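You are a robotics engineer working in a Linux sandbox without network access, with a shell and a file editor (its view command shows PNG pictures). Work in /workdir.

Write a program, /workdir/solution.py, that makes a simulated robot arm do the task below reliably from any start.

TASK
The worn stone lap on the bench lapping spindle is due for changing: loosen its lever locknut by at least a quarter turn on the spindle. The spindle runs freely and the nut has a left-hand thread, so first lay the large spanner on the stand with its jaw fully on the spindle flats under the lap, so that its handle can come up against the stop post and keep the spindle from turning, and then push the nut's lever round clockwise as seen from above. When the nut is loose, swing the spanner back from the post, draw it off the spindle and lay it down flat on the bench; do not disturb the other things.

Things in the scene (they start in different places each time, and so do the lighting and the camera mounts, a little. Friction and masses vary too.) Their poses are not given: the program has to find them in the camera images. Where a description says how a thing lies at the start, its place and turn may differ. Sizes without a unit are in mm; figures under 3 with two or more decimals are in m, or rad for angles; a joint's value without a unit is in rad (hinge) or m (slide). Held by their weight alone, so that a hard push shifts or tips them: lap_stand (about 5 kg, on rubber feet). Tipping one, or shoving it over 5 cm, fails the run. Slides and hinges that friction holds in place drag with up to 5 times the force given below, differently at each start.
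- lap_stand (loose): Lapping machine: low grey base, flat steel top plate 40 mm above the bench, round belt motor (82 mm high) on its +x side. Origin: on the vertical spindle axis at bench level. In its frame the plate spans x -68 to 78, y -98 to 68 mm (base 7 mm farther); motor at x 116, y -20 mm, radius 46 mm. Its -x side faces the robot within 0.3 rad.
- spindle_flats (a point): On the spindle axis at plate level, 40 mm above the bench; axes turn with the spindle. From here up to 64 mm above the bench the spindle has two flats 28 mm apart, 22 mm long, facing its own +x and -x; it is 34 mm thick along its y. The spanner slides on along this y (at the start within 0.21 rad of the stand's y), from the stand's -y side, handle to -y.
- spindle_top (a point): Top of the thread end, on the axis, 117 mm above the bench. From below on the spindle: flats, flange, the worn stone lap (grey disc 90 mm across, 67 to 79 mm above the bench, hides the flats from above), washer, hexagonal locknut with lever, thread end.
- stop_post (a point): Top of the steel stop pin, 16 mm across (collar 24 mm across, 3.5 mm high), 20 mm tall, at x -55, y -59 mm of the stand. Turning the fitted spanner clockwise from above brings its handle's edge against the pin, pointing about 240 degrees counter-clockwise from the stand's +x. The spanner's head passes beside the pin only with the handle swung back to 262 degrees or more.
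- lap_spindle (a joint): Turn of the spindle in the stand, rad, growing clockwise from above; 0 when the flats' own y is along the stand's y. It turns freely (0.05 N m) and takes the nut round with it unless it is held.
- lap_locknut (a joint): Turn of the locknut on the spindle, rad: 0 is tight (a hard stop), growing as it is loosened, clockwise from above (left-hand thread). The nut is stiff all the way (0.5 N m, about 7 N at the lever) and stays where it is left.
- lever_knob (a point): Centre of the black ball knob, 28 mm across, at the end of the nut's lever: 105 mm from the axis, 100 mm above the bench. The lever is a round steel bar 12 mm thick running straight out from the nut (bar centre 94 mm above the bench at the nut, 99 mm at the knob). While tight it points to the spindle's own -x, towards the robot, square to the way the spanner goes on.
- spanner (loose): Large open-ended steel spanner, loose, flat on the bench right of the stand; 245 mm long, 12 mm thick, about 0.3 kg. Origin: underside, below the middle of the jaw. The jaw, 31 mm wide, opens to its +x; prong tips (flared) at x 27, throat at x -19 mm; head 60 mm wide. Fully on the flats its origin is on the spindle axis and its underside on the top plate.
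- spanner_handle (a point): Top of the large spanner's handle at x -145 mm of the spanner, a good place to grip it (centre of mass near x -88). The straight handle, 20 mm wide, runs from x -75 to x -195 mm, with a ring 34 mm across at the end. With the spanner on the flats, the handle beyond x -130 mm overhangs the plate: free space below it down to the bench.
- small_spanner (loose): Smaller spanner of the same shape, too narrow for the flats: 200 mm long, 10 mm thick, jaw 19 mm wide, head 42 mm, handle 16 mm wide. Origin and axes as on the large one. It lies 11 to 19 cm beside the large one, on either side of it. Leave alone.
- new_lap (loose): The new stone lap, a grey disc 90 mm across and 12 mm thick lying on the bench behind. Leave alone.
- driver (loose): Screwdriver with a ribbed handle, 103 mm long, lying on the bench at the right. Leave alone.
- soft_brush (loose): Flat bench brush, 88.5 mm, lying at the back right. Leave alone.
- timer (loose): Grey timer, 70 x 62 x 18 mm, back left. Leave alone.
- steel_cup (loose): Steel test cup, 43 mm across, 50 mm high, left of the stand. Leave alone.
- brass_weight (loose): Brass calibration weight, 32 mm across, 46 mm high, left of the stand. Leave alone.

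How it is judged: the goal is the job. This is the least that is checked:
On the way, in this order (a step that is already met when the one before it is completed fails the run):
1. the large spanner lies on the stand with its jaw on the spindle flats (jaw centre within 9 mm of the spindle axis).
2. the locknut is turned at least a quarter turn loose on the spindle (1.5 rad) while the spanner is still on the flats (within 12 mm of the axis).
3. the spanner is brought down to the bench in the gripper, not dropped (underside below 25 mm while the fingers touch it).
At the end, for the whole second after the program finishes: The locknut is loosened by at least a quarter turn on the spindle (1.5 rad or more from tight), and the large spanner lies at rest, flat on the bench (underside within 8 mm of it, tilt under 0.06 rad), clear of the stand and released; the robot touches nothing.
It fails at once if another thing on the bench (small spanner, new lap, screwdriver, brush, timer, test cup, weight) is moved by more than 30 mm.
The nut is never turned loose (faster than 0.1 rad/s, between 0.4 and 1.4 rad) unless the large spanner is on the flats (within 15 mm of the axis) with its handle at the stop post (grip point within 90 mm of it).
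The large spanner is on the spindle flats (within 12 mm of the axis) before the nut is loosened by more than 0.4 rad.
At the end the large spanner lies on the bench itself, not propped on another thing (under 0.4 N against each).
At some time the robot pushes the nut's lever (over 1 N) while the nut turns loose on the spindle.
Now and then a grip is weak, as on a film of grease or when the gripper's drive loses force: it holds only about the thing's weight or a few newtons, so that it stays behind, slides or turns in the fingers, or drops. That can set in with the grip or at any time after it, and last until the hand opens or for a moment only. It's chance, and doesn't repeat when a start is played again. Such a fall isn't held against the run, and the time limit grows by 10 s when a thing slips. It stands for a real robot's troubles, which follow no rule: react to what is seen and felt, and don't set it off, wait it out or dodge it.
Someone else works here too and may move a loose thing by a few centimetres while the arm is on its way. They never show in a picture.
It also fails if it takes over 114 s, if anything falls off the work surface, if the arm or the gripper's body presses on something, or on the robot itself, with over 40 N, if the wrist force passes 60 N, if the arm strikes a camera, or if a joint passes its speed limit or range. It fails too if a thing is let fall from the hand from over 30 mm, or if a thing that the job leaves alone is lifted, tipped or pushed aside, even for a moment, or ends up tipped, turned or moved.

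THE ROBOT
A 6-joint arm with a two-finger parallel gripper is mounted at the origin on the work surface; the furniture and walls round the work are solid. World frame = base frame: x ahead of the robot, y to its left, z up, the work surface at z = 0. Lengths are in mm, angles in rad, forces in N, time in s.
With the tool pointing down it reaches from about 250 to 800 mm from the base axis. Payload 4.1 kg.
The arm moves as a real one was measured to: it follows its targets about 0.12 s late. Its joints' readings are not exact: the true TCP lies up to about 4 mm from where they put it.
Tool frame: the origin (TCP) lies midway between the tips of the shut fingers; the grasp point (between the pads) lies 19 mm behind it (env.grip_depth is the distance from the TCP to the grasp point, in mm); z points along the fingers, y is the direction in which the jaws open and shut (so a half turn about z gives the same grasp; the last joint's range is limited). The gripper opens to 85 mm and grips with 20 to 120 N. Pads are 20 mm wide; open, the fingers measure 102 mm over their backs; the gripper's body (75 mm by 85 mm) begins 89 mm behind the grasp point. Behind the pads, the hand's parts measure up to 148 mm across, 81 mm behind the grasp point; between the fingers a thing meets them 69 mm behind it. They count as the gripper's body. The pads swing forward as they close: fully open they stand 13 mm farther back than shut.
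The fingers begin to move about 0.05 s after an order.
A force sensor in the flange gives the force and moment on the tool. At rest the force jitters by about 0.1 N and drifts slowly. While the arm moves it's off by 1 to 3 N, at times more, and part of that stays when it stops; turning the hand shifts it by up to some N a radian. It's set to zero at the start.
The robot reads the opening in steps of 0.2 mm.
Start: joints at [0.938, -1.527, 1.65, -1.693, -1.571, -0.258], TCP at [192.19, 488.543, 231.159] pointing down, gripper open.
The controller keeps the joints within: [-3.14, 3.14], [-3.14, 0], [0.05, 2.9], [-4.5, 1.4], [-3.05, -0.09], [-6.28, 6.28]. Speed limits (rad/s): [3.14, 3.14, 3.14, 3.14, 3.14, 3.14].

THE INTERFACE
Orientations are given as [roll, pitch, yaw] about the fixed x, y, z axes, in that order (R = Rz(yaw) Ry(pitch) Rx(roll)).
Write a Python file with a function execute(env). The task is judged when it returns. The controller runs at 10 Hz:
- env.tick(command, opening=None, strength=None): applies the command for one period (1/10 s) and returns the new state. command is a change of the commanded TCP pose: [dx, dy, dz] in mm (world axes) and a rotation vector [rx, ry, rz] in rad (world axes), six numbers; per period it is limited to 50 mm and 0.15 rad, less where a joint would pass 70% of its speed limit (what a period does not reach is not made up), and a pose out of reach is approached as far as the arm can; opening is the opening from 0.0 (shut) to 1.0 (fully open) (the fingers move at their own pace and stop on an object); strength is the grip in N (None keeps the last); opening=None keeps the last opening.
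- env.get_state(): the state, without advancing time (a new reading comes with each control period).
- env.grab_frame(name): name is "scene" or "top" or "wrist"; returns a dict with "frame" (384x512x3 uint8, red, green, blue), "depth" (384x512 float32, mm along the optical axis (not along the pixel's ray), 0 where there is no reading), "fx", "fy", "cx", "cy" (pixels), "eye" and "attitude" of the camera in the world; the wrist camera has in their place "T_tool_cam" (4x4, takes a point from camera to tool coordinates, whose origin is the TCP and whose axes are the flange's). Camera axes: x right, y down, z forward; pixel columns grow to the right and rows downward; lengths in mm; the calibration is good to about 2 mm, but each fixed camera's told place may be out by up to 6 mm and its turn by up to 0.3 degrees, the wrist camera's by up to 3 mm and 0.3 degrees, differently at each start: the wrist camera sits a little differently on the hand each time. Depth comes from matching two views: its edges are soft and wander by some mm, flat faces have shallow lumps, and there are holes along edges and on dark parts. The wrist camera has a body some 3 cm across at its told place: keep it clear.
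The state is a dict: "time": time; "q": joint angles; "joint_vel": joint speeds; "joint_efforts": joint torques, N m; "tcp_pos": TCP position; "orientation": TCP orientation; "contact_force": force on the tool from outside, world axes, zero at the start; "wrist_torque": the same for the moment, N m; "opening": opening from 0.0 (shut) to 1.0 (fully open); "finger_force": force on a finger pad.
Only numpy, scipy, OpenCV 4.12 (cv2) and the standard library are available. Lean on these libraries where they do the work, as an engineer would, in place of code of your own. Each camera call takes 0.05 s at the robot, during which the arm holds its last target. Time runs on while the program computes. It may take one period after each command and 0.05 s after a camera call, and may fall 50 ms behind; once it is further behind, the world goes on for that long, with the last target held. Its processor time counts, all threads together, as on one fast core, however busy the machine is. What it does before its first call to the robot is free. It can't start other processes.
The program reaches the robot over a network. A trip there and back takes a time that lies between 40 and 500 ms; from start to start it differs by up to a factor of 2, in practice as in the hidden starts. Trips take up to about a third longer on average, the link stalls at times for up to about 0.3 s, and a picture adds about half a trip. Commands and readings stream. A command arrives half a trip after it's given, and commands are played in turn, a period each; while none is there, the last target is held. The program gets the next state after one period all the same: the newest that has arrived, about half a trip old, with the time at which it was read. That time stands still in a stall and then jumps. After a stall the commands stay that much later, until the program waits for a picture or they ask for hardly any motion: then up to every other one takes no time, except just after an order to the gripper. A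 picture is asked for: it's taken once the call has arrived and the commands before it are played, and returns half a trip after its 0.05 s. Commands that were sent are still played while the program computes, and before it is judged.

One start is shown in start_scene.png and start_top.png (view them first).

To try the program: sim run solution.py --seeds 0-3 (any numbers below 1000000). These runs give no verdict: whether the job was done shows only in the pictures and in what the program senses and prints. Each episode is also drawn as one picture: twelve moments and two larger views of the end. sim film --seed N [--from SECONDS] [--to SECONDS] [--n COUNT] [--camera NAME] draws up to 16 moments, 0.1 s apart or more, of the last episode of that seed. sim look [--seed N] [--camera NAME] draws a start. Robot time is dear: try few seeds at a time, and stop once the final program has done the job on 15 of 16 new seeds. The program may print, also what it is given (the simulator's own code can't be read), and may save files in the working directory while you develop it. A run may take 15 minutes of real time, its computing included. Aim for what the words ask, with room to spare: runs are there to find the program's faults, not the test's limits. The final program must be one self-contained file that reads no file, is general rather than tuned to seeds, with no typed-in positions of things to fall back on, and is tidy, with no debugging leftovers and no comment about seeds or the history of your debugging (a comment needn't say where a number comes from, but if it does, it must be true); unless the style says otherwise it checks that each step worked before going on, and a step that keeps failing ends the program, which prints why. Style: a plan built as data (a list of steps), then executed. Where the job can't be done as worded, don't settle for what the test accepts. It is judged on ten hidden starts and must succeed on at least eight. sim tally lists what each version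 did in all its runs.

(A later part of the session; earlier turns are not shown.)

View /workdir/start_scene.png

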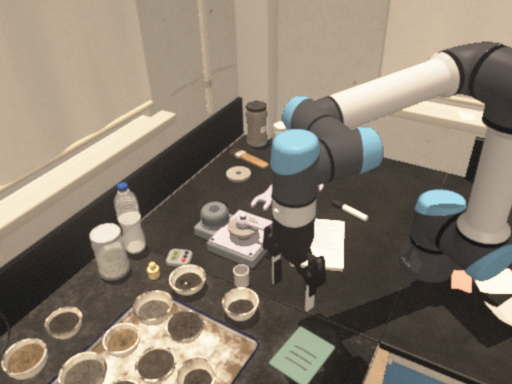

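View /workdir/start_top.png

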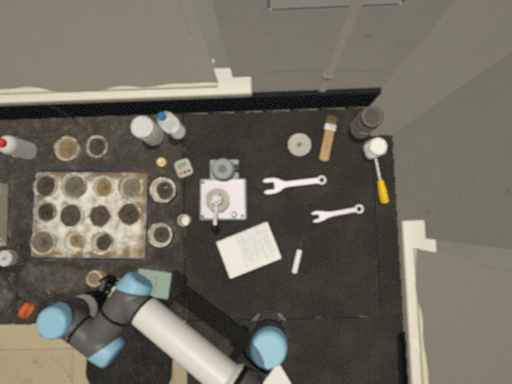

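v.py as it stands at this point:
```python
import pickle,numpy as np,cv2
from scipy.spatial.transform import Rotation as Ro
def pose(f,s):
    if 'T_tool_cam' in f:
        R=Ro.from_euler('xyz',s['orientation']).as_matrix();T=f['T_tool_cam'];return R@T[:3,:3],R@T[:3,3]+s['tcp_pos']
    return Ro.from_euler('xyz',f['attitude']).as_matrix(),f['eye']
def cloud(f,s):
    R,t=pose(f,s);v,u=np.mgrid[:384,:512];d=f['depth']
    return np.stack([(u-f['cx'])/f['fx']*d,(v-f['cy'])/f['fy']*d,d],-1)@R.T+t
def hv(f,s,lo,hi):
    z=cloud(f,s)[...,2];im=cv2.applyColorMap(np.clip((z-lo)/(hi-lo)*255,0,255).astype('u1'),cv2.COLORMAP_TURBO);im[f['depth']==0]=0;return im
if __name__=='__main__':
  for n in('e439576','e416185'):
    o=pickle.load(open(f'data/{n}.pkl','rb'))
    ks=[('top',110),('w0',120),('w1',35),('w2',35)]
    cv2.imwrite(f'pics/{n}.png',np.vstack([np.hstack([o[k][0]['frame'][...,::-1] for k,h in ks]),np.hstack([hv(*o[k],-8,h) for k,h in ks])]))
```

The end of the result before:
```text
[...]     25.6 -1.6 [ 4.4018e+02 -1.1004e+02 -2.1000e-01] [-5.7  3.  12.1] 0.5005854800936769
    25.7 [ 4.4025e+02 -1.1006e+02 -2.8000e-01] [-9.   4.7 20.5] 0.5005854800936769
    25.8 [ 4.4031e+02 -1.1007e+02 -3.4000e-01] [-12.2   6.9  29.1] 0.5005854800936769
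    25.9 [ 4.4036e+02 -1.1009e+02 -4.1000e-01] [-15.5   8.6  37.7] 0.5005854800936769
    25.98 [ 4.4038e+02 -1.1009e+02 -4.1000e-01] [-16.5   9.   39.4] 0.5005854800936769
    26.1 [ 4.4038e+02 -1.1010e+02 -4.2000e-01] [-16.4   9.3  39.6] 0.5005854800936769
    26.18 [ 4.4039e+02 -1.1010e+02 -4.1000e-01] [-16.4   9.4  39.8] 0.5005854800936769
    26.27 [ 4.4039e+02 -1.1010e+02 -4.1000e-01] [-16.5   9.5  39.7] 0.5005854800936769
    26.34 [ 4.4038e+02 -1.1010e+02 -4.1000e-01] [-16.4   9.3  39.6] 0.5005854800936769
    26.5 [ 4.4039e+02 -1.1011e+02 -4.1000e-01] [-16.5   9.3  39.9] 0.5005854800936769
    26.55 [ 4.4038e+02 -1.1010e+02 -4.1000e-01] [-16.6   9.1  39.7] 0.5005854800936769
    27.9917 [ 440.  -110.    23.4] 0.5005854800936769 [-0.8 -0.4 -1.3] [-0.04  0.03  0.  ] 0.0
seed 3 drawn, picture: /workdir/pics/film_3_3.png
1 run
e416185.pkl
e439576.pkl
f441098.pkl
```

```bash
cd /workdir; cat > a.py <<'E'
from v import *
np.set_printoptions(precision=3,suppress=True,linewidth=150)
o=pickle.load(open('data/f441098.pkl','rb'))
im=[o[f'w{i}'][0]['frame'][...,::-1] for i in range(8)]
d=[hv(*o[f'w{i}'],-8,h) for i,h in enumerate([220,220,120,60,100,30,30,80])]
cv2.imwrite('pics/m.png',np.vstack([np.hstack(im[:4]),np.hstack(d[:4]),np.hstack(im[4:]),np.hstack(d[4:])]))
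for n in('e439576','e416185','f441098'):
  o=pickle.load(open(f'data/{n}.pkl','rb')); print(n);f=o['wrist'][0];print(f['T_tool_cam'][:3],f['fx'],f['cx'],f['cy'])
  for k in o:
    if k in('scene',):continue
    f,s=o[k];P=cloud(f,s);R,t=pose(f,s);Q=P[(f['depth']>0)&(abs(P[...,2])<15)]
    A=np.c_[Q[:,:2]-t[:2],np.ones(len(Q))];c=np.array([0,0,np.median(Q[:,2])])
    for th in(4,3,2,1.5,1.5):
        m=abs(A@c-Q[:,2])<th*(3 if k=='top' else 1);c=np.linalg.lstsq(A[m],Q[m,2],rcond=None)[0]
    print(k,s['tcp_pos'],'tilt deg',np.degrees(c[:2]),'z@tcp',round(c@np.r_[s['tcp_pos'][:2]-t[:2],1],2),'rms',np.std(A[m]@c-Q[m,2]).round(2))
E
python3 a.py
```

View /workdir/pics/m.png

```text
e439576
[[   0.      -0.962   -0.273   82.506]
 [   1.       0.       0.     -13.706]
 [  -0.      -0.273    0.962 -189.161]] 400.17209677921596 253.45215595867933 192.28835004971458
top [192.193 488.544 231.156] tilt deg [-0.048  0.23 ] z@tcp 3.5 rms 2.33
wrist [192.195 488.537 231.147] tilt deg [0.749 0.13 ] z@tcp 3.76 rms 0.76
w0 [479.996 149.999 230.001] tilt deg [ 0.444 -0.406] z@tcp 3.69 rms 0.7
w1 [ 479.996 -149.989  200.008] tilt deg [ 0.11  -0.577] z@tcp 3.76 rms 0.68
w2 [ 499.997 -230.008  119.998] tilt deg [ 0.047 -0.591] z@tcp 3.75 rms 0.65
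e416185
[[   0.      -0.962   -0.273   82.504]
 [   1.       0.       0.     -13.705]
 [  -0.      -0.273    0.962 -189.163]] 400.17209677921596 253.45215595867933 192.28835004971458
top [192.193 488.544 231.156] tilt deg [-0.06   0.024] z@tcp -1.62 rms 2.35
wrist [192.185 488.544 231.155] tilt deg [0.891 0.163] z@tcp 2.17 rms 0.76
w0 [480.007 150.003 229.996] tilt deg [ 0.53  -0.501] z@tcp 2.11 rms 0.7
w1 [ 480.008 -150.008  200.01 ] tilt deg [ 0.188 -0.667] z@tcp 2.15 rms 0.68
w2 [ 500.006 -230.008  120.006] tilt deg [ 0.129 -0.688] z@tcp 2.11 rms 0.65
f441098
[[   0.      -0.962   -0.273   82.505]
 [   1.       0.       0.     -13.706]
 [  -0.      -0.273    0.962 -189.16 ]] 400.17209677921596 253.45215595867933 192.28835004971458
top [192.194 488.539 231.155] tilt deg [-0.071 -0.222] z@tcp -1.11 rms 2.35
wrist [192.189 488.538 231.154] tilt deg [0.692 0.145] z@tcp 4.05 rms 0.75
w0 [530.004 129.992 170.   ] tilt deg [ 0.423 -0.359] z@tcp 4.12 rms 0.67
w1 [570.003  70.006 170.   ] tilt deg [ 0.311 -0.563] z@tcp 4.29 rms 0.66
w2 [570.004  69.995 260.002] tilt deg [ 0.305 -0.57 ] z@tcp 4.32 rms 0.71
w3 [570.014 -40.011 150.012] tilt deg [ 0.203 -0.643] z@tcp 4.26 rms 0.66
w4 [570.01  -40.003  50.005] tilt deg [ 0.201 -0.645] z@tcp 4.16 rms 0.61
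w5 [ 540.01  -240.003  250.013] tilt deg [ 0.002 -0.719] z@tcp 4.37 rms 0.7
w6 [ 540.004 -219.999  129.995] tilt deg [ 0.005 -0.716] z@tcp 4.26 rms 0.65
w7 [ 440.008 -110.008   30.005] tilt deg [ 0.042 -0.702] z@tcp 3.77 rms 0.61
```

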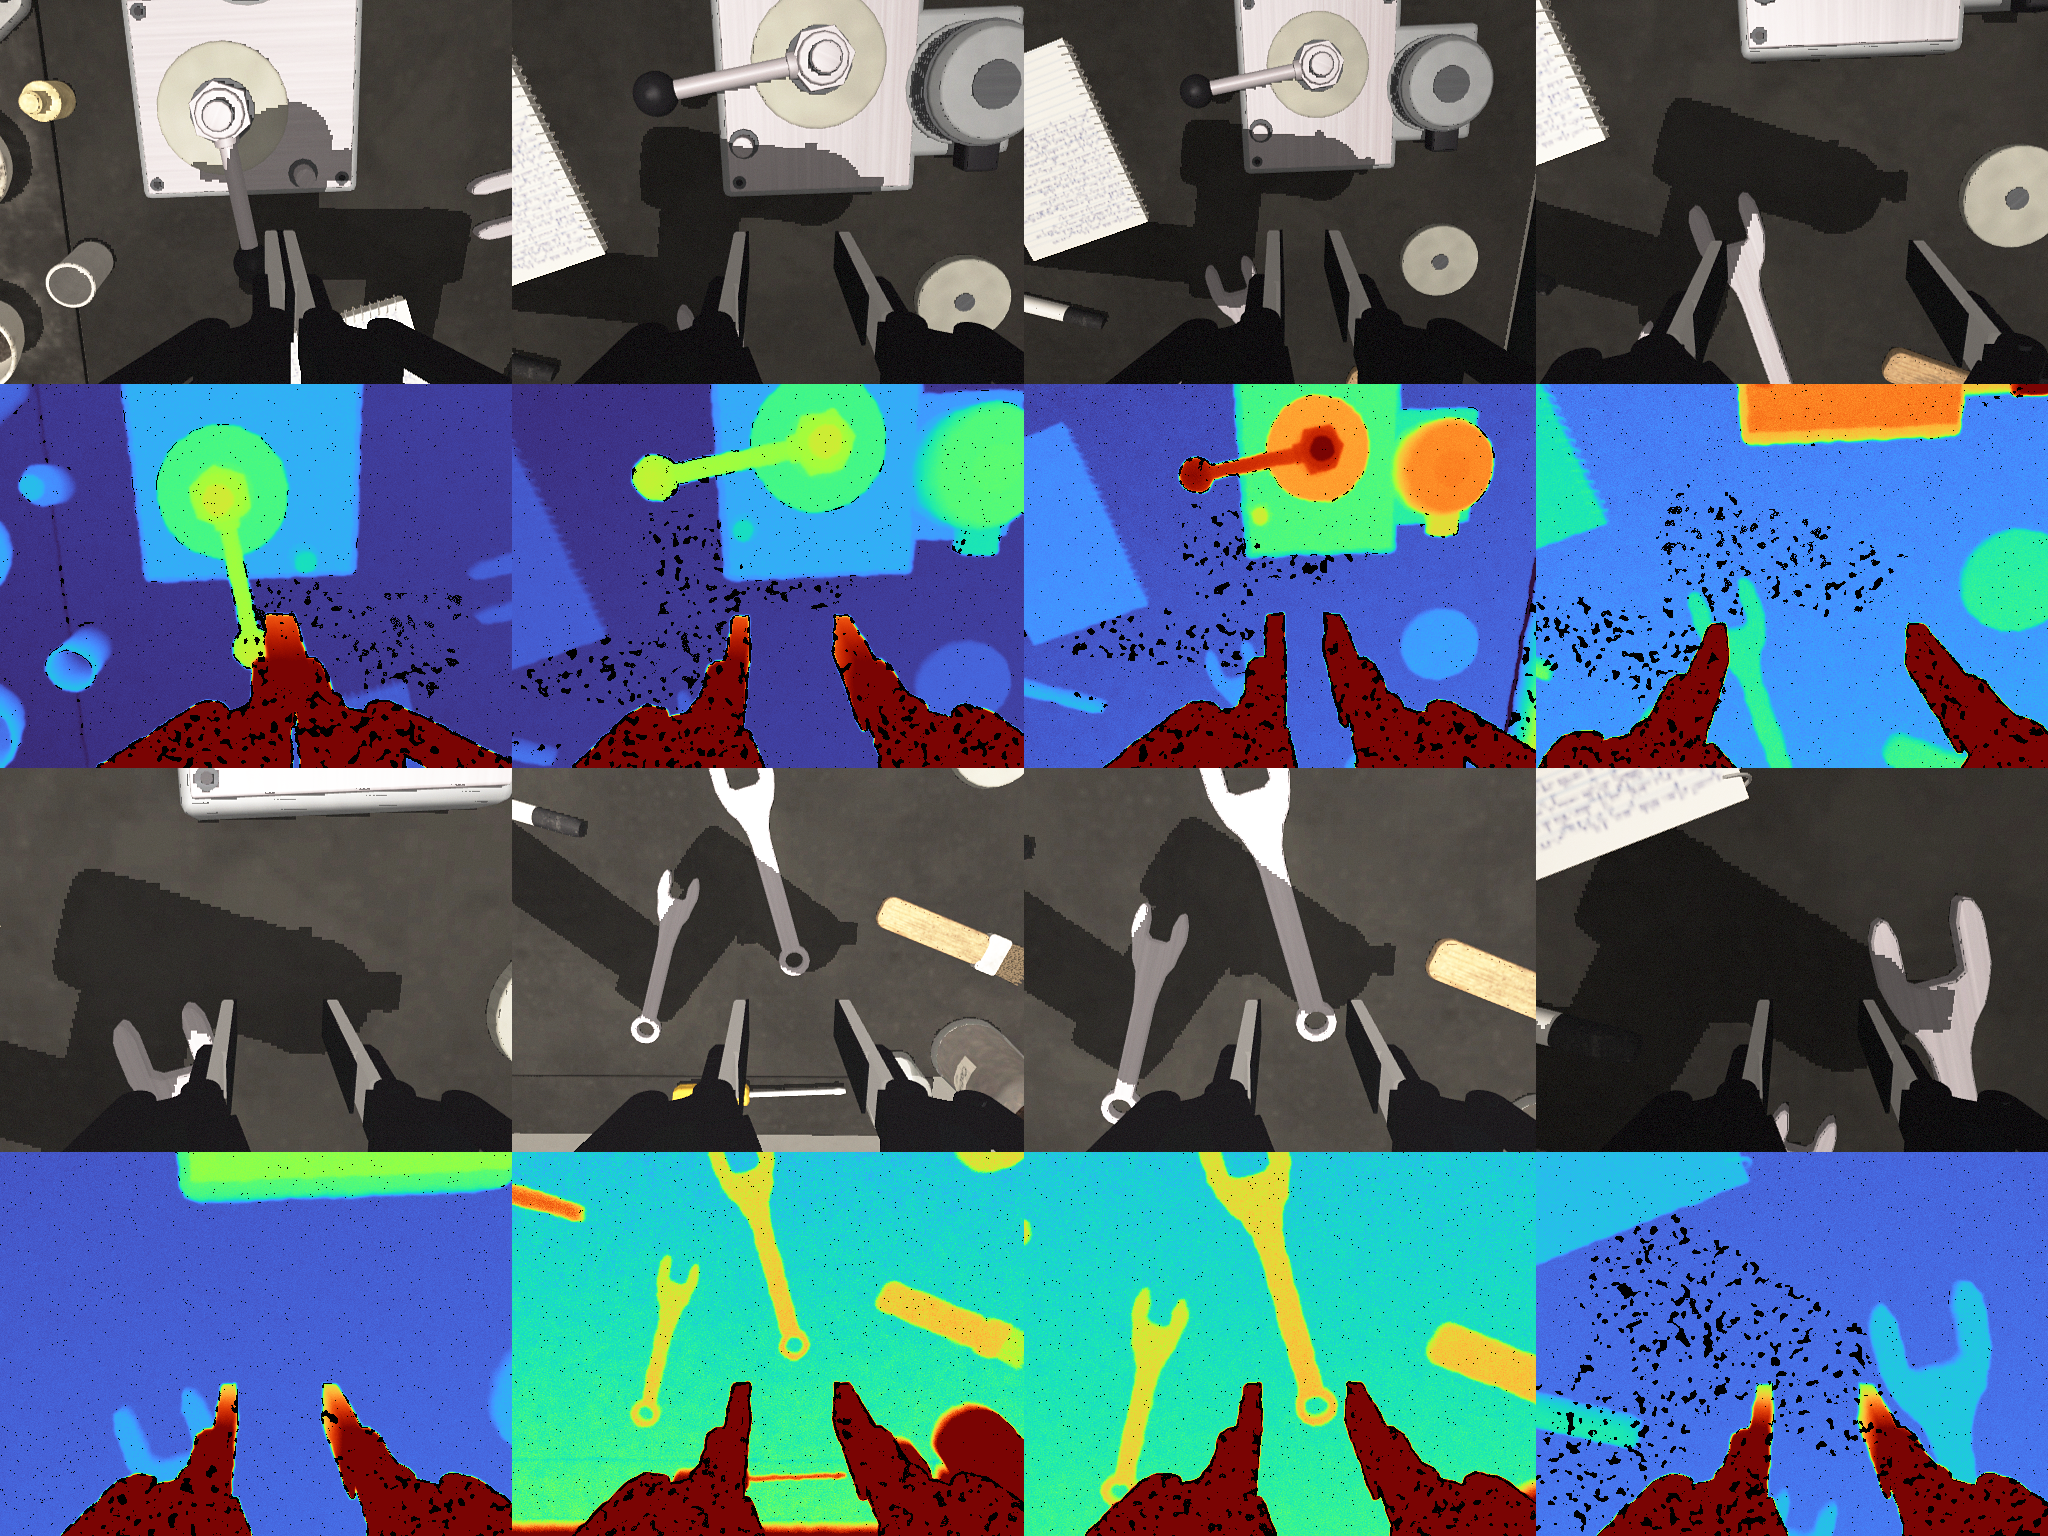

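```bash
cd /workdir; cat > b.py <<'E'
from v import *
np.set_printoptions(precision=2,suppress=True,linewidth=170)
def tc(f):
    v,u=np.mgrid[:384,:512];d=f['depth'];T=f['T_tool_cam']
    r=np.stack([(u-f['cx'])/f['fx'],(v-f['cy'])/f['fy'],np.ones_like(d)],-1)@T[:3,:3].T
    return r*d[...,None]+T[:3,3],r
rows=[]
for n in('e439576','e416185','f441098'):
  o=pickle.load(open(f'data/{n}.pkl','rb')); print(n)
  for k in o:
    if k in('scene','top'):continue
    f,s=o[k];P,r=tc(f);op=s['opening']*42.5
    res=[]
    for sg in(-1,1):
        m=(f['depth']>0)&(P[...,2]<12)&(P[...,1]*sg>0)&(P[...,0]<30)
        vv,uu=np.nonzero(m);cnt=np.bincount(vv);v0=np.argmax(cnt>6)
        prof=[np.median(np.sort(P[v0+j][m[v0+j]][:,0])[-9:]) for j in range(4,60,7)]
        print(k,round(op*2),sg,v0,np.array(prof),np.median(P[v0+8:v0+20][m[v0+8:v0+20]],0))
  f,s=o['wrist'];P,r=tc(f);Q=P[(f['depth']>0)&(P[...,2]<20)]
  ims=[]
  for a,b in((1,2),(0,2),(1,0)):
    im=np.zeros((500,640,3),'u1');x=(Q[:,a]*4+320).astype(int);y=(Q[:,b]*4+(400 if b==2 else 250)).astype(int);m=(x>=0)&(x<640)&(y>=0)&(y<500)
    im[(0 if b==2 else 10)::40]=60;im[:,::40]=60;im[y[m],x[m]]=255;ims.append(im)
  rows.append(np.hstack(ims))
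cv2.imwrite('pics/m.png',np.vstack(rows))
o=pickle.load(open('data/e439576.pkl','rb'));f=o['w1'][0]
a=cv2.resize(f['frame'][220:384,90:480,::-1],None,fx=4,fy=4,interpolation=0)
d=cv2.applyColorMap(np.clip((f['depth'][220:384,90:480]-130)*3,0,255).astype('u1'),cv2.COLORMAP_TURBO)
cv2.imwrite('pics/m2.png',np.vstack([cv2.convertScaleAbs(a,alpha=2),cv2.resize(d,None,fx=4,fy=4,interpolation=0)]))
E
python3 b.py
```

View /workdir/pics/m.png

View /workdir/pics/m2.png

```text
e439576
wrist 85 -1 243 [8.88 8.91 8.88 9.   9.04 8.94 8.6  9.14] [  8.55 -48.29 -29.29]
wrist 85 1 244 [9.03 8.91 8.65 9.19 8.98 8.93 9.12 9.24] [  8.15  40.81 -28.9 ]
w0 85 -1 244 [8.56 8.81 8.88 9.41 9.23 9.08 8.89 9.07] [  8.45 -47.9  -30.06]
w0 85 1 243 [9.5  8.91 8.71 9.11 9.26 9.08 9.11 9.02] [  8.14  40.73 -27.55]
w1 85 -1 243 [8.94 8.74 8.69 9.07 9.18 9.16 8.92 8.98] [  8.42 -48.17 -28.39]
w1 85 1 244 [8.75 8.64 8.74 9.25 9.06 9.32 9.37 9.21] [  8.03  41.13 -27.95]
w2 85 -1 243 [9.04 8.78 8.82 9.16 9.13 9.01 9.   9.42] [  8.3  -47.91 -28.78]
w2 85 1 243 [8.95 8.95 8.84 9.3  9.24 9.3  9.39 9.16] [  8.16  40.63 -27.62]
e416185
wrist 85 -1 236 [11.99 12.1  12.14 12.51 12.32 12.12 11.95 12.3 ] [ 11.72 -44.95 -28.6 ]
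wrist 85 1 236 [12.07 12.1  12.13 12.08 12.13 11.98 12.19 12.32] [ 11.52  44.43 -27.03]
w0 85 -1 236 [11.99 12.24 11.9  12.25 12.15 12.31 12.23 12.18] [ 11.75 -45.15 -28.58]
w0 85 1 236 [11.86 11.99 12.32 12.04 11.97 11.83 12.21 12.33] [ 11.68  44.72 -27.93]
w1 85 -1 235 [12.32 12.28 12.04 12.27 12.64 12.33 12.28 12.23] [ 11.8  -45.29 -27.68]
w1 85 1 235 [12.62 12.22 12.42 12.11 12.16 12.26 12.25 12.14] [ 11.63  44.09 -26.44]
w2 85 -1 234 [12.34 12.26 11.97 12.43 12.44 12.45 12.34 11.95] [ 11.79 -45.46 -26.27]
w2 85 1 235 [12.09 12.12 12.32 12.06 12.14 12.08 12.03 12.11] [ 11.65  44.15 -27.09]
f441098
wrist 85 -1 242 [10.76  9.95  9.88 10.47 10.42 10.14  9.96 10.25] [  9.53 -45.73 -30.36]
wrist 85 1 242 [ 9.73 10.29 10.31 10.39 10.2  10.32 10.47 10.44] [  9.46  42.9  -29.42]
w0 0 -1 231 [10.07  9.85 10.12 10.26 10.09  9.91 10.2  10.66] [  9.69  -4.12 -20.06]
w0 0 1 232 [ 9.85  9.97  9.7   9.96 10.39 10.03  9.97 10.14] [  9.57   3.12 -20.66]
w1 43 -1 233 [ 9.87  9.75 10.12 10.53 10.01 10.25  9.82 10.03] [  9.85 -25.55 -21.94]
w1 43 1 233 [ 9.76 10.04  9.95 10.14 10.24  9.81  9.9   9.9 ] [  9.64  22.54 -20.77]
w2 21 -1 233 [ 9.89  9.77  9.94 10.23 10.54 10.61 10.53  9.67] [  9.63 -15.19 -21.37]
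w2 21 1 232 [ 9.96  9.76 10.18 10.47 10.49 10.26 10.29 10.54] [  9.71  12.83 -20.06]
w3 85 -1 241 [10.56 10.39  9.94 10.1  10.   10.1   9.94 10.48] [  9.72 -45.77 -29.89]
w3 85 1 241 [10.25 10.11 10.29 10.36  9.98 10.21 10.27 10.52] [  9.48  42.99 -28.31]
w4 43 -1 232 [10.04 10.18 10.32 10.46 10.52 10.26 10.27 10.09] [  9.96 -25.52 -21.4 ]
w4 43 1 232 [ 9.93  9.93 10.36 10.31 10.29 10.02 10.12 10.2 ] [  9.68  22.59 -19.11]
w5 43 -1 234 [ 9.73 10.41 10.5  10.47 10.17 10.19 10.34 10.02] [ 10.06 -25.39 -23.69]
w5 43 1 234 [ 9.62  9.76  9.93 10.29 10.07  9.94  9.98  9.95] [  9.54  23.05 -21.79]
w6 43 -1 233 [10.15 10.   10.   10.57 10.3  10.37 10.19 10.19] [  9.89 -25.69 -22.06]
w6 43 1 232 [10.05  9.95 10.25 10.07 10.38  9.98  9.98 10.22] [  9.69  23.01 -19.7 ]
w7 43 -1 232 [ 9.89  9.68 10.21 10.51 10.32 10.48 10.43 10.07] [  9.55 -26.07 -18.1 ]
w7 43 1 232 [ 9.83 10.1  10.25  9.94 10.43  9.92 10.31 10.21] [  9.68  22.93 -19.32]
```

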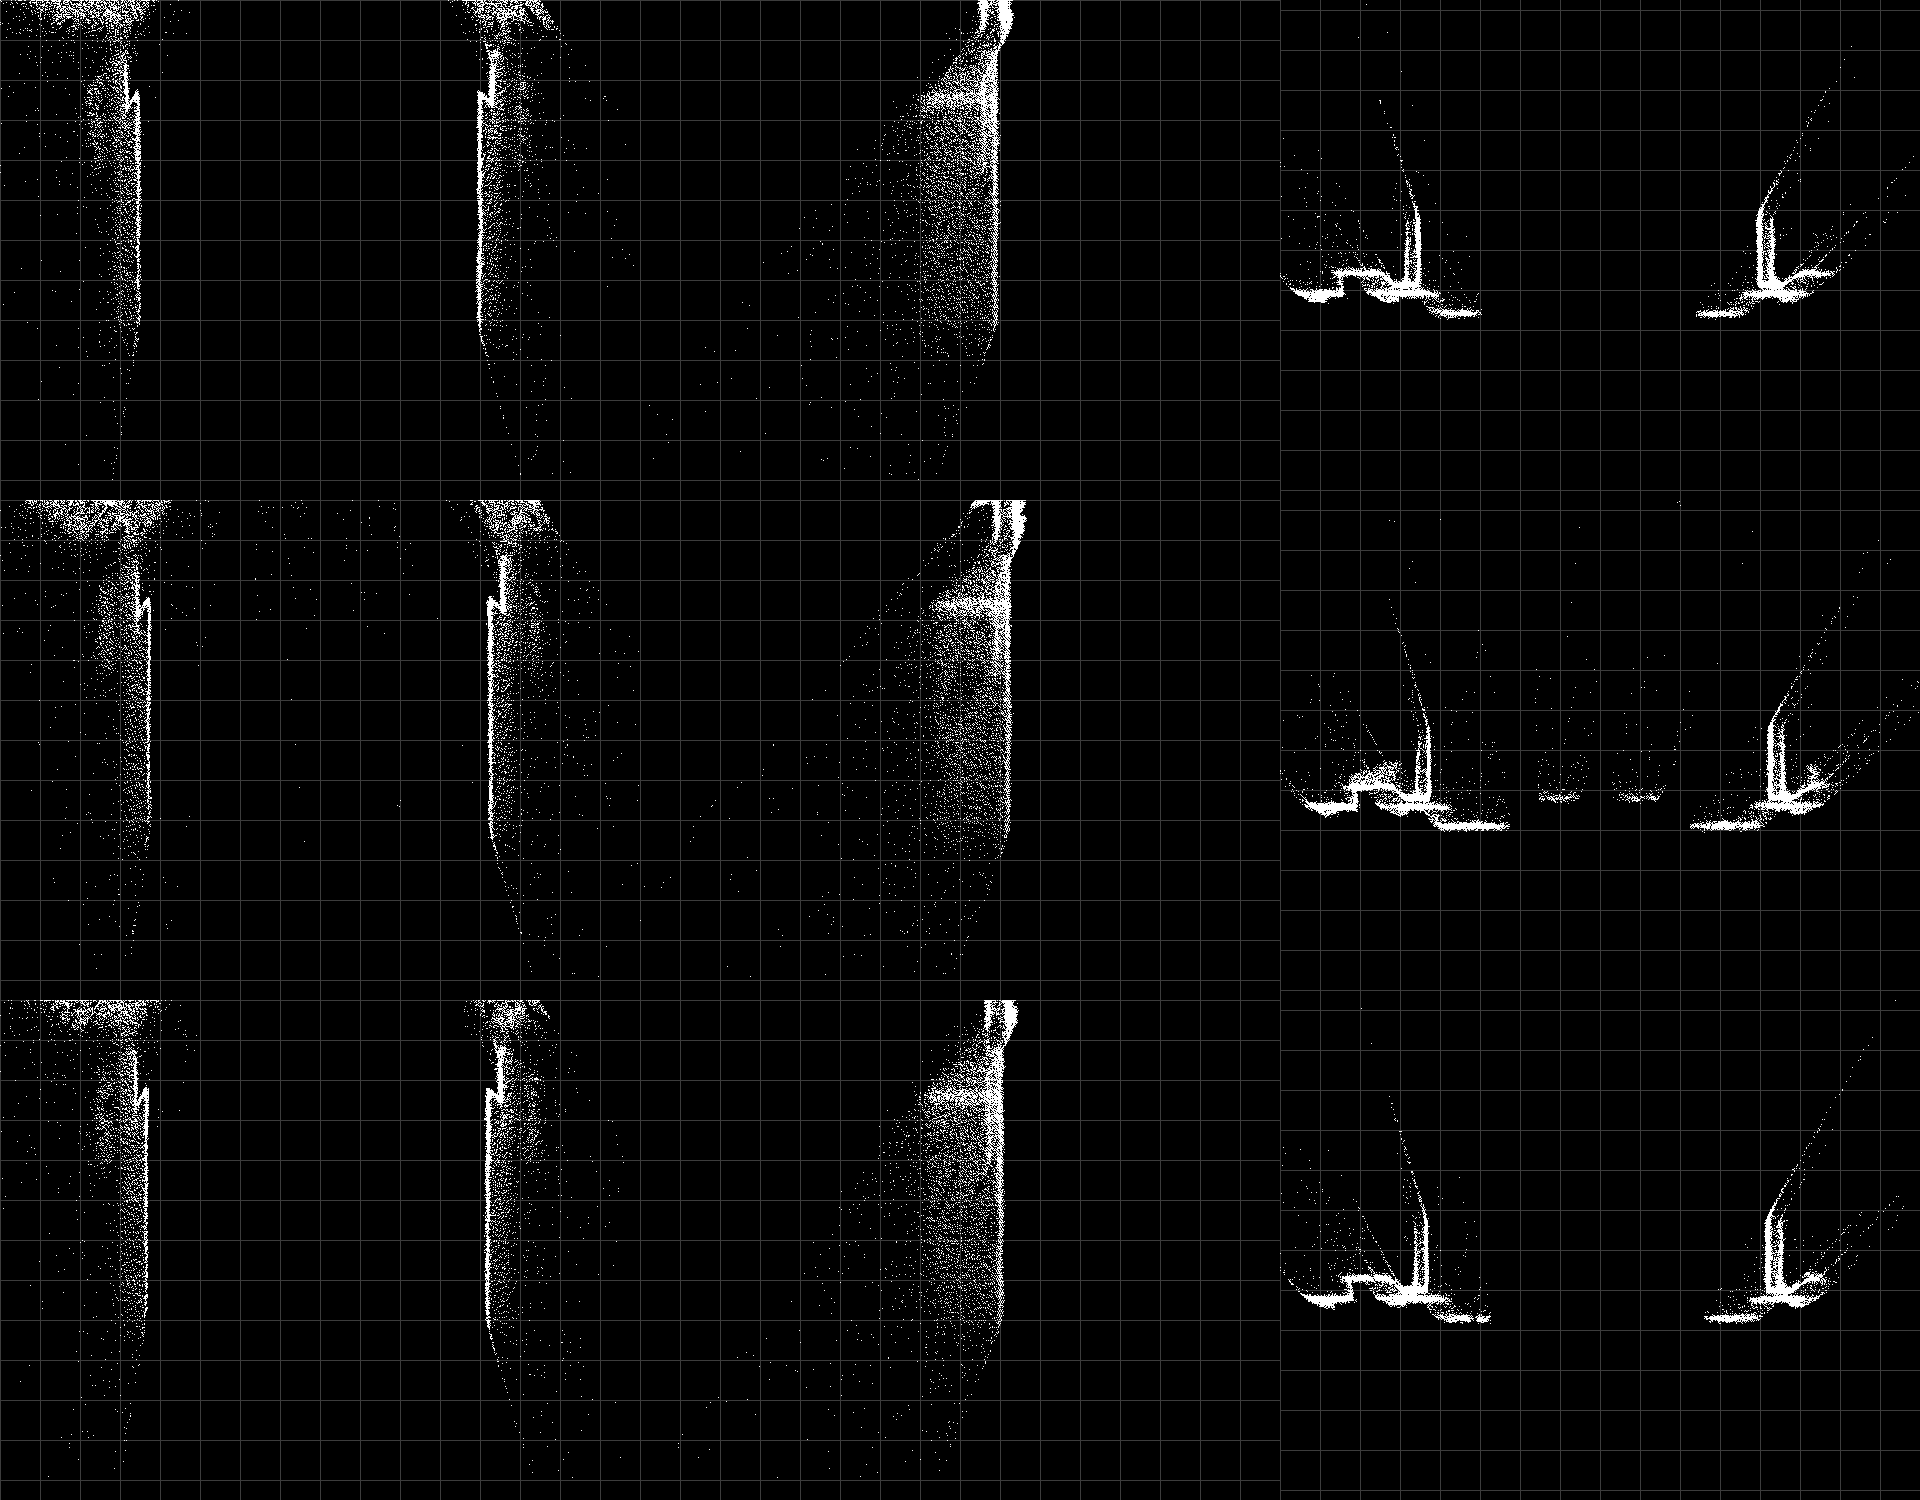

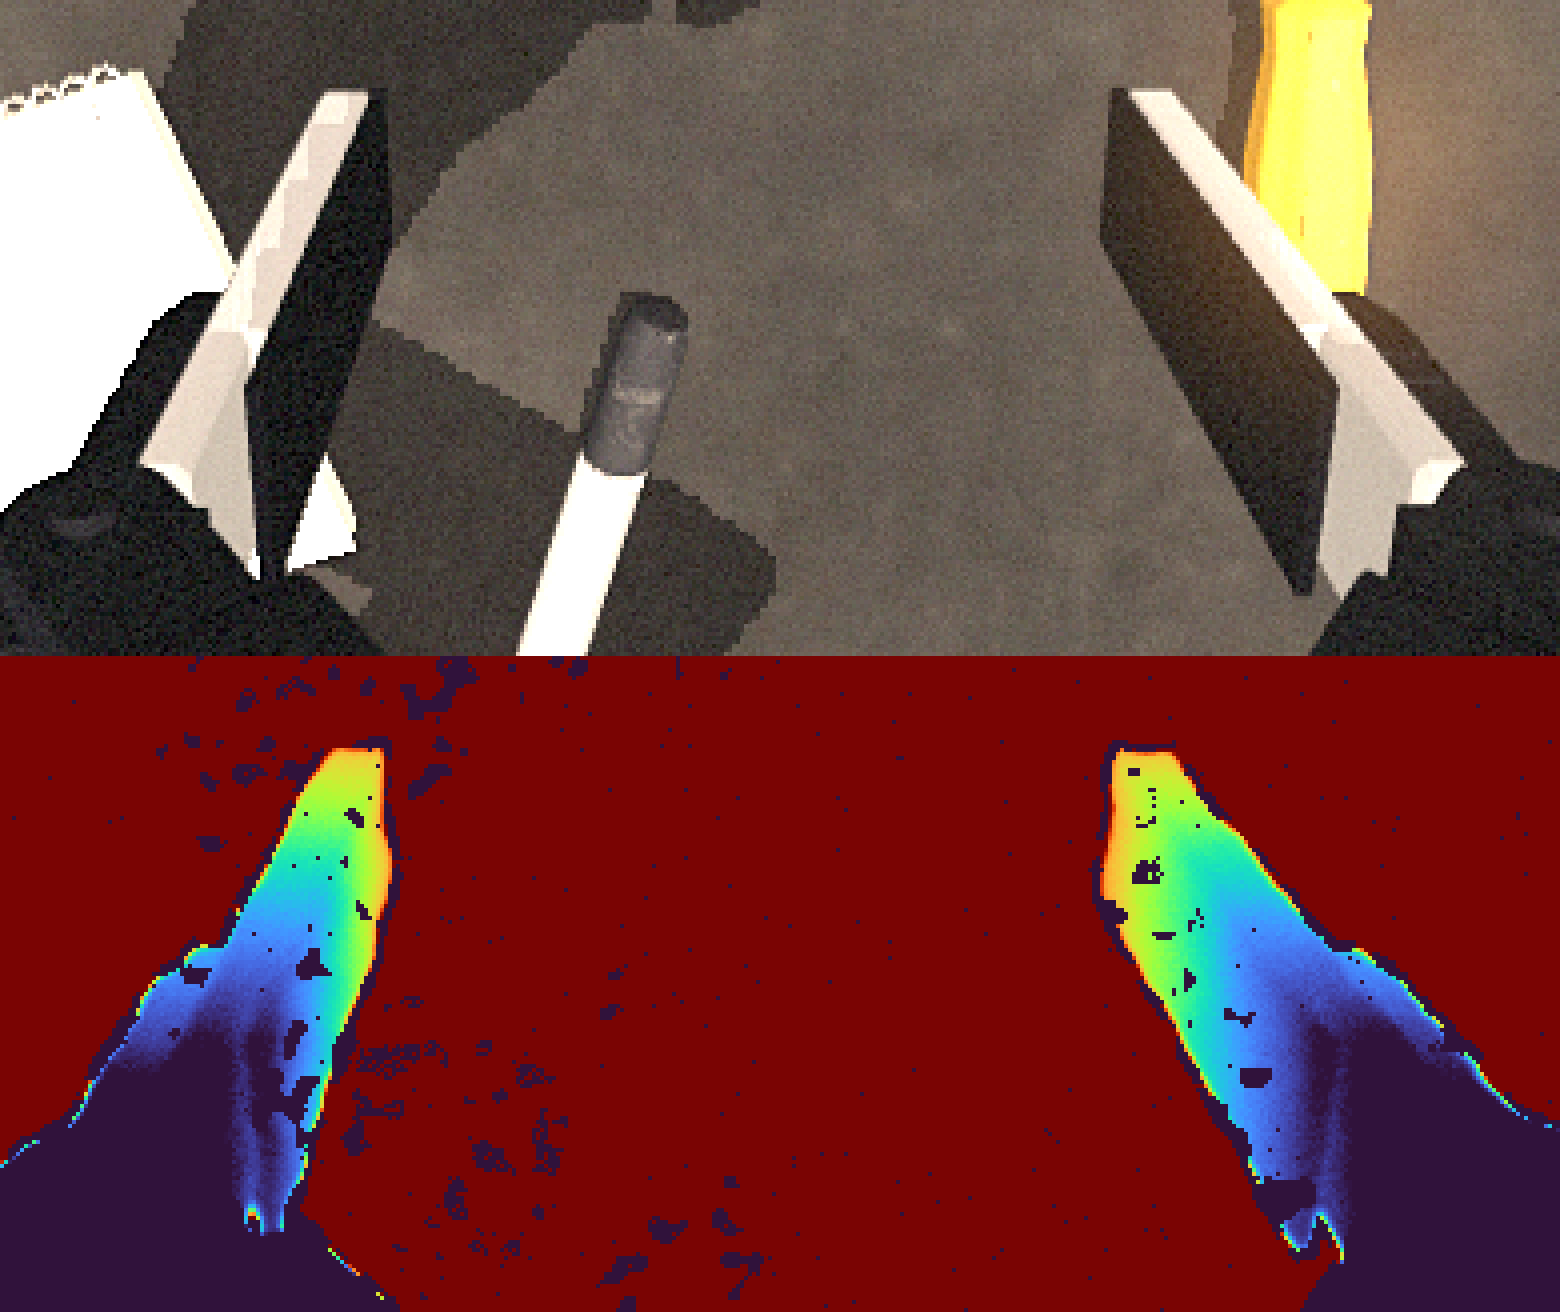

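```bash
cd /workdir; cat > c.py <<'E'
from v import *
np.set_printoptions(precision=1,suppress=True,linewidth=190)
o=pickle.load(open('data/f441098.pkl','rb'))
def ortho(f,s,c,a,z,xs,ys,img):
    R,t=pose(f,s);X,Y=np.meshgrid(xs,ys)
    W=np.stack([c[0]+X*np.cos(a)-Y*np.sin(a),c[1]+X*np.sin(a)+Y*np.cos(a),X*0],-1);W[...,2]=z(W[...,0],W[...,1])
    C=(W-t)@R;return cv2.remap(img,(C[...,0]/C[...,2]*f['fx']+f['cx']).astype('f4'),(C[...,1]/C[...,2]*f['fy']+f['cy']).astype('f4'),1)
def grid(im,xs,ys):
    im=im.copy()
    for i,x in enumerate(xs):
        if abs(x/10-round(x/10))<1e-3: im[:,i]=im[:,i]//2+np.array([0,0,120 if round(x)%50==0 else 50],'u1')
    for i,x in enumerate(ys):
        if abs(x/10-round(x/10))<1e-3: im[i]=im[i]//2+np.array([0,0,120 if round(x)%50==0 else 50],'u1')
    return im
xs=np.arange(-230,50,1/6);ys=np.arange(-40,40,1/6);out=[]
o1=pickle.load(open('data/e439576.pkl','rb'))
for (f,s),p0,p1,zb in((o['w6'],(222,3),(292,254),lambda x,y:16.26-.0125*(y+220)),(o1['w2'],(266,177),(505,203),lambda x,y:15.75-.0103*(y+230))):
    P=cloud(f,s);R,t=pose(f,s)
    def bp(p):
        r=R@[(p[0]-f['cx'])/f['fx'],(p[1]-f['cy'])/f['fy'],1];return (t+r*(16-t[2])/r[2])[:2]
    c=bp(p0);d=c-bp(p1);a=np.arctan2(d[1],d[0])
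    for it in range(3):
        im=ortho(f,s,c,a,zb,xs,ys,f['frame']);m=im.min(-1)>115
        X=[x for x in list(range(-150,-80,5))+list(range(-55,-20,5))];mid=[]
        for x in X: yy=ys[m[:,np.argmin(abs(xs-x))]];mid.append((yy.min()+yy.max())/2)
        k,b=np.polyfit(X,mid,1);c=c+b*np.array([-np.sin(a),np.cos(a)]);a+=k
    for x in list(range(-220,-175,5))+[-150,-120,-100]+list(range(-85,35,5)):
        e=np.nonzero(np.diff(m[:,np.argmin(abs(xs-x))].astype(int)))[0];print(x,ys[e],end='; ')
    print('\naxis',xs[np.nonzero(np.diff(m[240].astype(int)))[0]])
    out.append(grid(im[...,::-1],xs,ys))
cv2.imwrite('pics/m.png',np.vstack(out))
P=cloud(*o['w4']);print(P[10:62:2,330,1:].T)
P=cloud(*o['w1']);print(P[170,205:228][:,[0,2]].T);print(P[170,388:408][:,[0,2]].T);print(P[85,400:512:6][:,[0,2]].T)
P=cloud(*o['top']);print(P[113:140:2,165].T,P[113:140:2,173].T)
E
python3 c.py
```

View /workdir/pics/m.png

```text
-220 [-38.3]; -215 [-37.2]; -210 [-36.5 -10.3  10.2]; -205 [-35.7 -14.7  14.7]; -200 [-34.7 -16.8  -7.3   6.3  16.7]; -195 [-33.8 -16.5  -9.5   9.5  16.7]; -190 [-32.7 -15.7  -7.7   6.5  15.5]; -185 [-13.7  13.3]; -180 [-9.8  9.8]; -150 [-9.5  9.5]; -120 [-9.8  9.7]; -100 [-10.    9.5]; -85 [-10.    9.7]; -80 [-10.2   9.7]; -75 [-10.2   9.7]; -70 [-10.2   9.5]; -65 [-10.5  10. ]; -60 [-11.3  10.5]; -55 [-11.8  11.7]; -50 [-13.5  13.3]; -45 [-15.2  15. ]; -40 [-17.2  17.2]; -35 [-20.7  20.7]; -30 [-23.8  23.8]; -25 [-25.8  25.7]; -20 [-27.5  27.2]; -15 [-28.7  28.3]; -10 [-30.  -13.2  12.8  29.5]; -5 [-27.7 -15.2  14.8  30. ]; 0 [14.8 30. ]; 5 [15. 30.]; 10 [24.3 29.8]; 15 []; 20 []; 25 []; 30 []; 
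axis [-214.2 -202.8 -186.7  -12.5]
-220 []; -215 []; -210 []; -205 []; -200 []; -195 []; -190 [ 4.8 13.3]; -185 [-9.8 11. ]; -180 [-10.5  10.8]; -150 [-10.5  10.8]; -120 [-10.8  10.5]; -100 [-10.8  10.5]; -85 [-10.8  10.5]; -80 [-11.   10.3]; -75 [-11.   10.5  23.3]; -70 [-10.8  29.8]; -65 [-36.7  11.2]; -60 [-26.3 -11.7  11.8]; -55 [-13.   13.2]; -50 [-14.7  14.8]; -45 [-16.5  16.7]; -40 [-19.7  20. ]; -35 [-23.   23.2]; -30 [-25.2  24.5]; -25 [-27.   26.3]; -20 [-28.3  27.7]; -15 [-29.7 -11.3  11.7  28.8]; -10 [-30.3 -15.   13.7  29.5]; -5 [-30.3 -15.5  13.5  29.7]; 0 [-30.3 -15.2  15.   29.5]; 5 [-30.3 -15.3  13.8  14.5  14.7  29.3]; 10 [-30.2 -15.3  13.7  14.2  14.5  29. ]; 15 [-29.7 -15.5  15.2  29.2]; 20 [-27.5 -16.8  16.5  26.8]; 25 [-23.7 -20.3  19.   23.3]; 30 []; 
axis [-188.7  -16.7]
[[72.2 71.2 70.5 69.8 68.9 68.1 67.3 66.7 66.1 65.4 64.6 63.7 62.9 62.  61.2 60.4 59.8 59.3 59.1 58.7 57.7 56.8 55.6 54.7 53.6 52.5]
 [43.1 44.1 43.4 42.6 42.9 42.8 42.4 40.  38.3 36.2 35.8 36.3 35.5 35.6 34.7 32.6 29.7 23.8 13.4  4.4  3.7  2.3  3.8  1.7  2.3  3.3]]
[[556.3 513.2 514.2 515.  516.3 518.6 520.8 522.1 523.  523.8 524.7 525.7 526.7 527.8 528.6 529.4 530.2 530.9 531.8 532.6 533.5 534.3 535. ]
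 [359.2   3.8   4.1   4.    7.4  19.7  31.8  36.3  37.3  37.1  37.2  39.   41.1  44.   45.   44.2  44.5  43.5  44.5  44.8  45.6  45.5  43.3]]
[[664.7 665.6 666.3 666.9 667.3 668.4 669.9 670.1 671.1 672.3 673.9 676.4 677.2 680.7 687.2 691.1 692.8 693.3 694.3 695.5]
 [ 44.3  43.9  44.4  45.   45.9  45.2  43.1  44.9  44.2  43.4  41.1  36.7  36.7  29.7  14.8   6.7   4.8   5.8   5.4   4.9]]
[[665.7 666.5 665.5 667.6 669.6 672.5 676.5 680.4 684.6 688.3 691.6 695.8 699.2 703.7 707.5 711.4 714.3 719.5 723.3]
 [ 49.9  60.   73.9  79.1  83.9  86.6  86.5  86.6  86.1  86.6  87.9  87.3  88.4  87.2  87.6  87.6  89.4  87.2  87.5]]
[[ 783.4  775.5  771.3  765.3  761.   754.1  749.8  441.1  441.1  767.5  763.3  755.2  747.   739.1]
 [ 320.7  319.7  322.3  323.2  325.9  326.   328.8   -2.1   -2.1  373.5  377.9  377.8  377.6  377.8]
 [ 216.6  220.1  210.3  206.8  196.8  196.5  185.6 1425.4 1425.4   18.     1.5    1.5    2.1    1.5]] [[ 441.1  790.   779.5  772.4  766.3  763.5  758.   754.3  752.1  753.   748.9  747.4  746.5  738.6]
 [  -2.1  305.7  302.6  302.7  303.6  307.8  309.4  313.   318.2  327.   330.8  337.7  345.6  345.8]
 [1425.4  166.5  179.   178.7  174.9  157.9  151.   136.4  115.    78.8   63.3   35.1    2.6    1.7]]
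```

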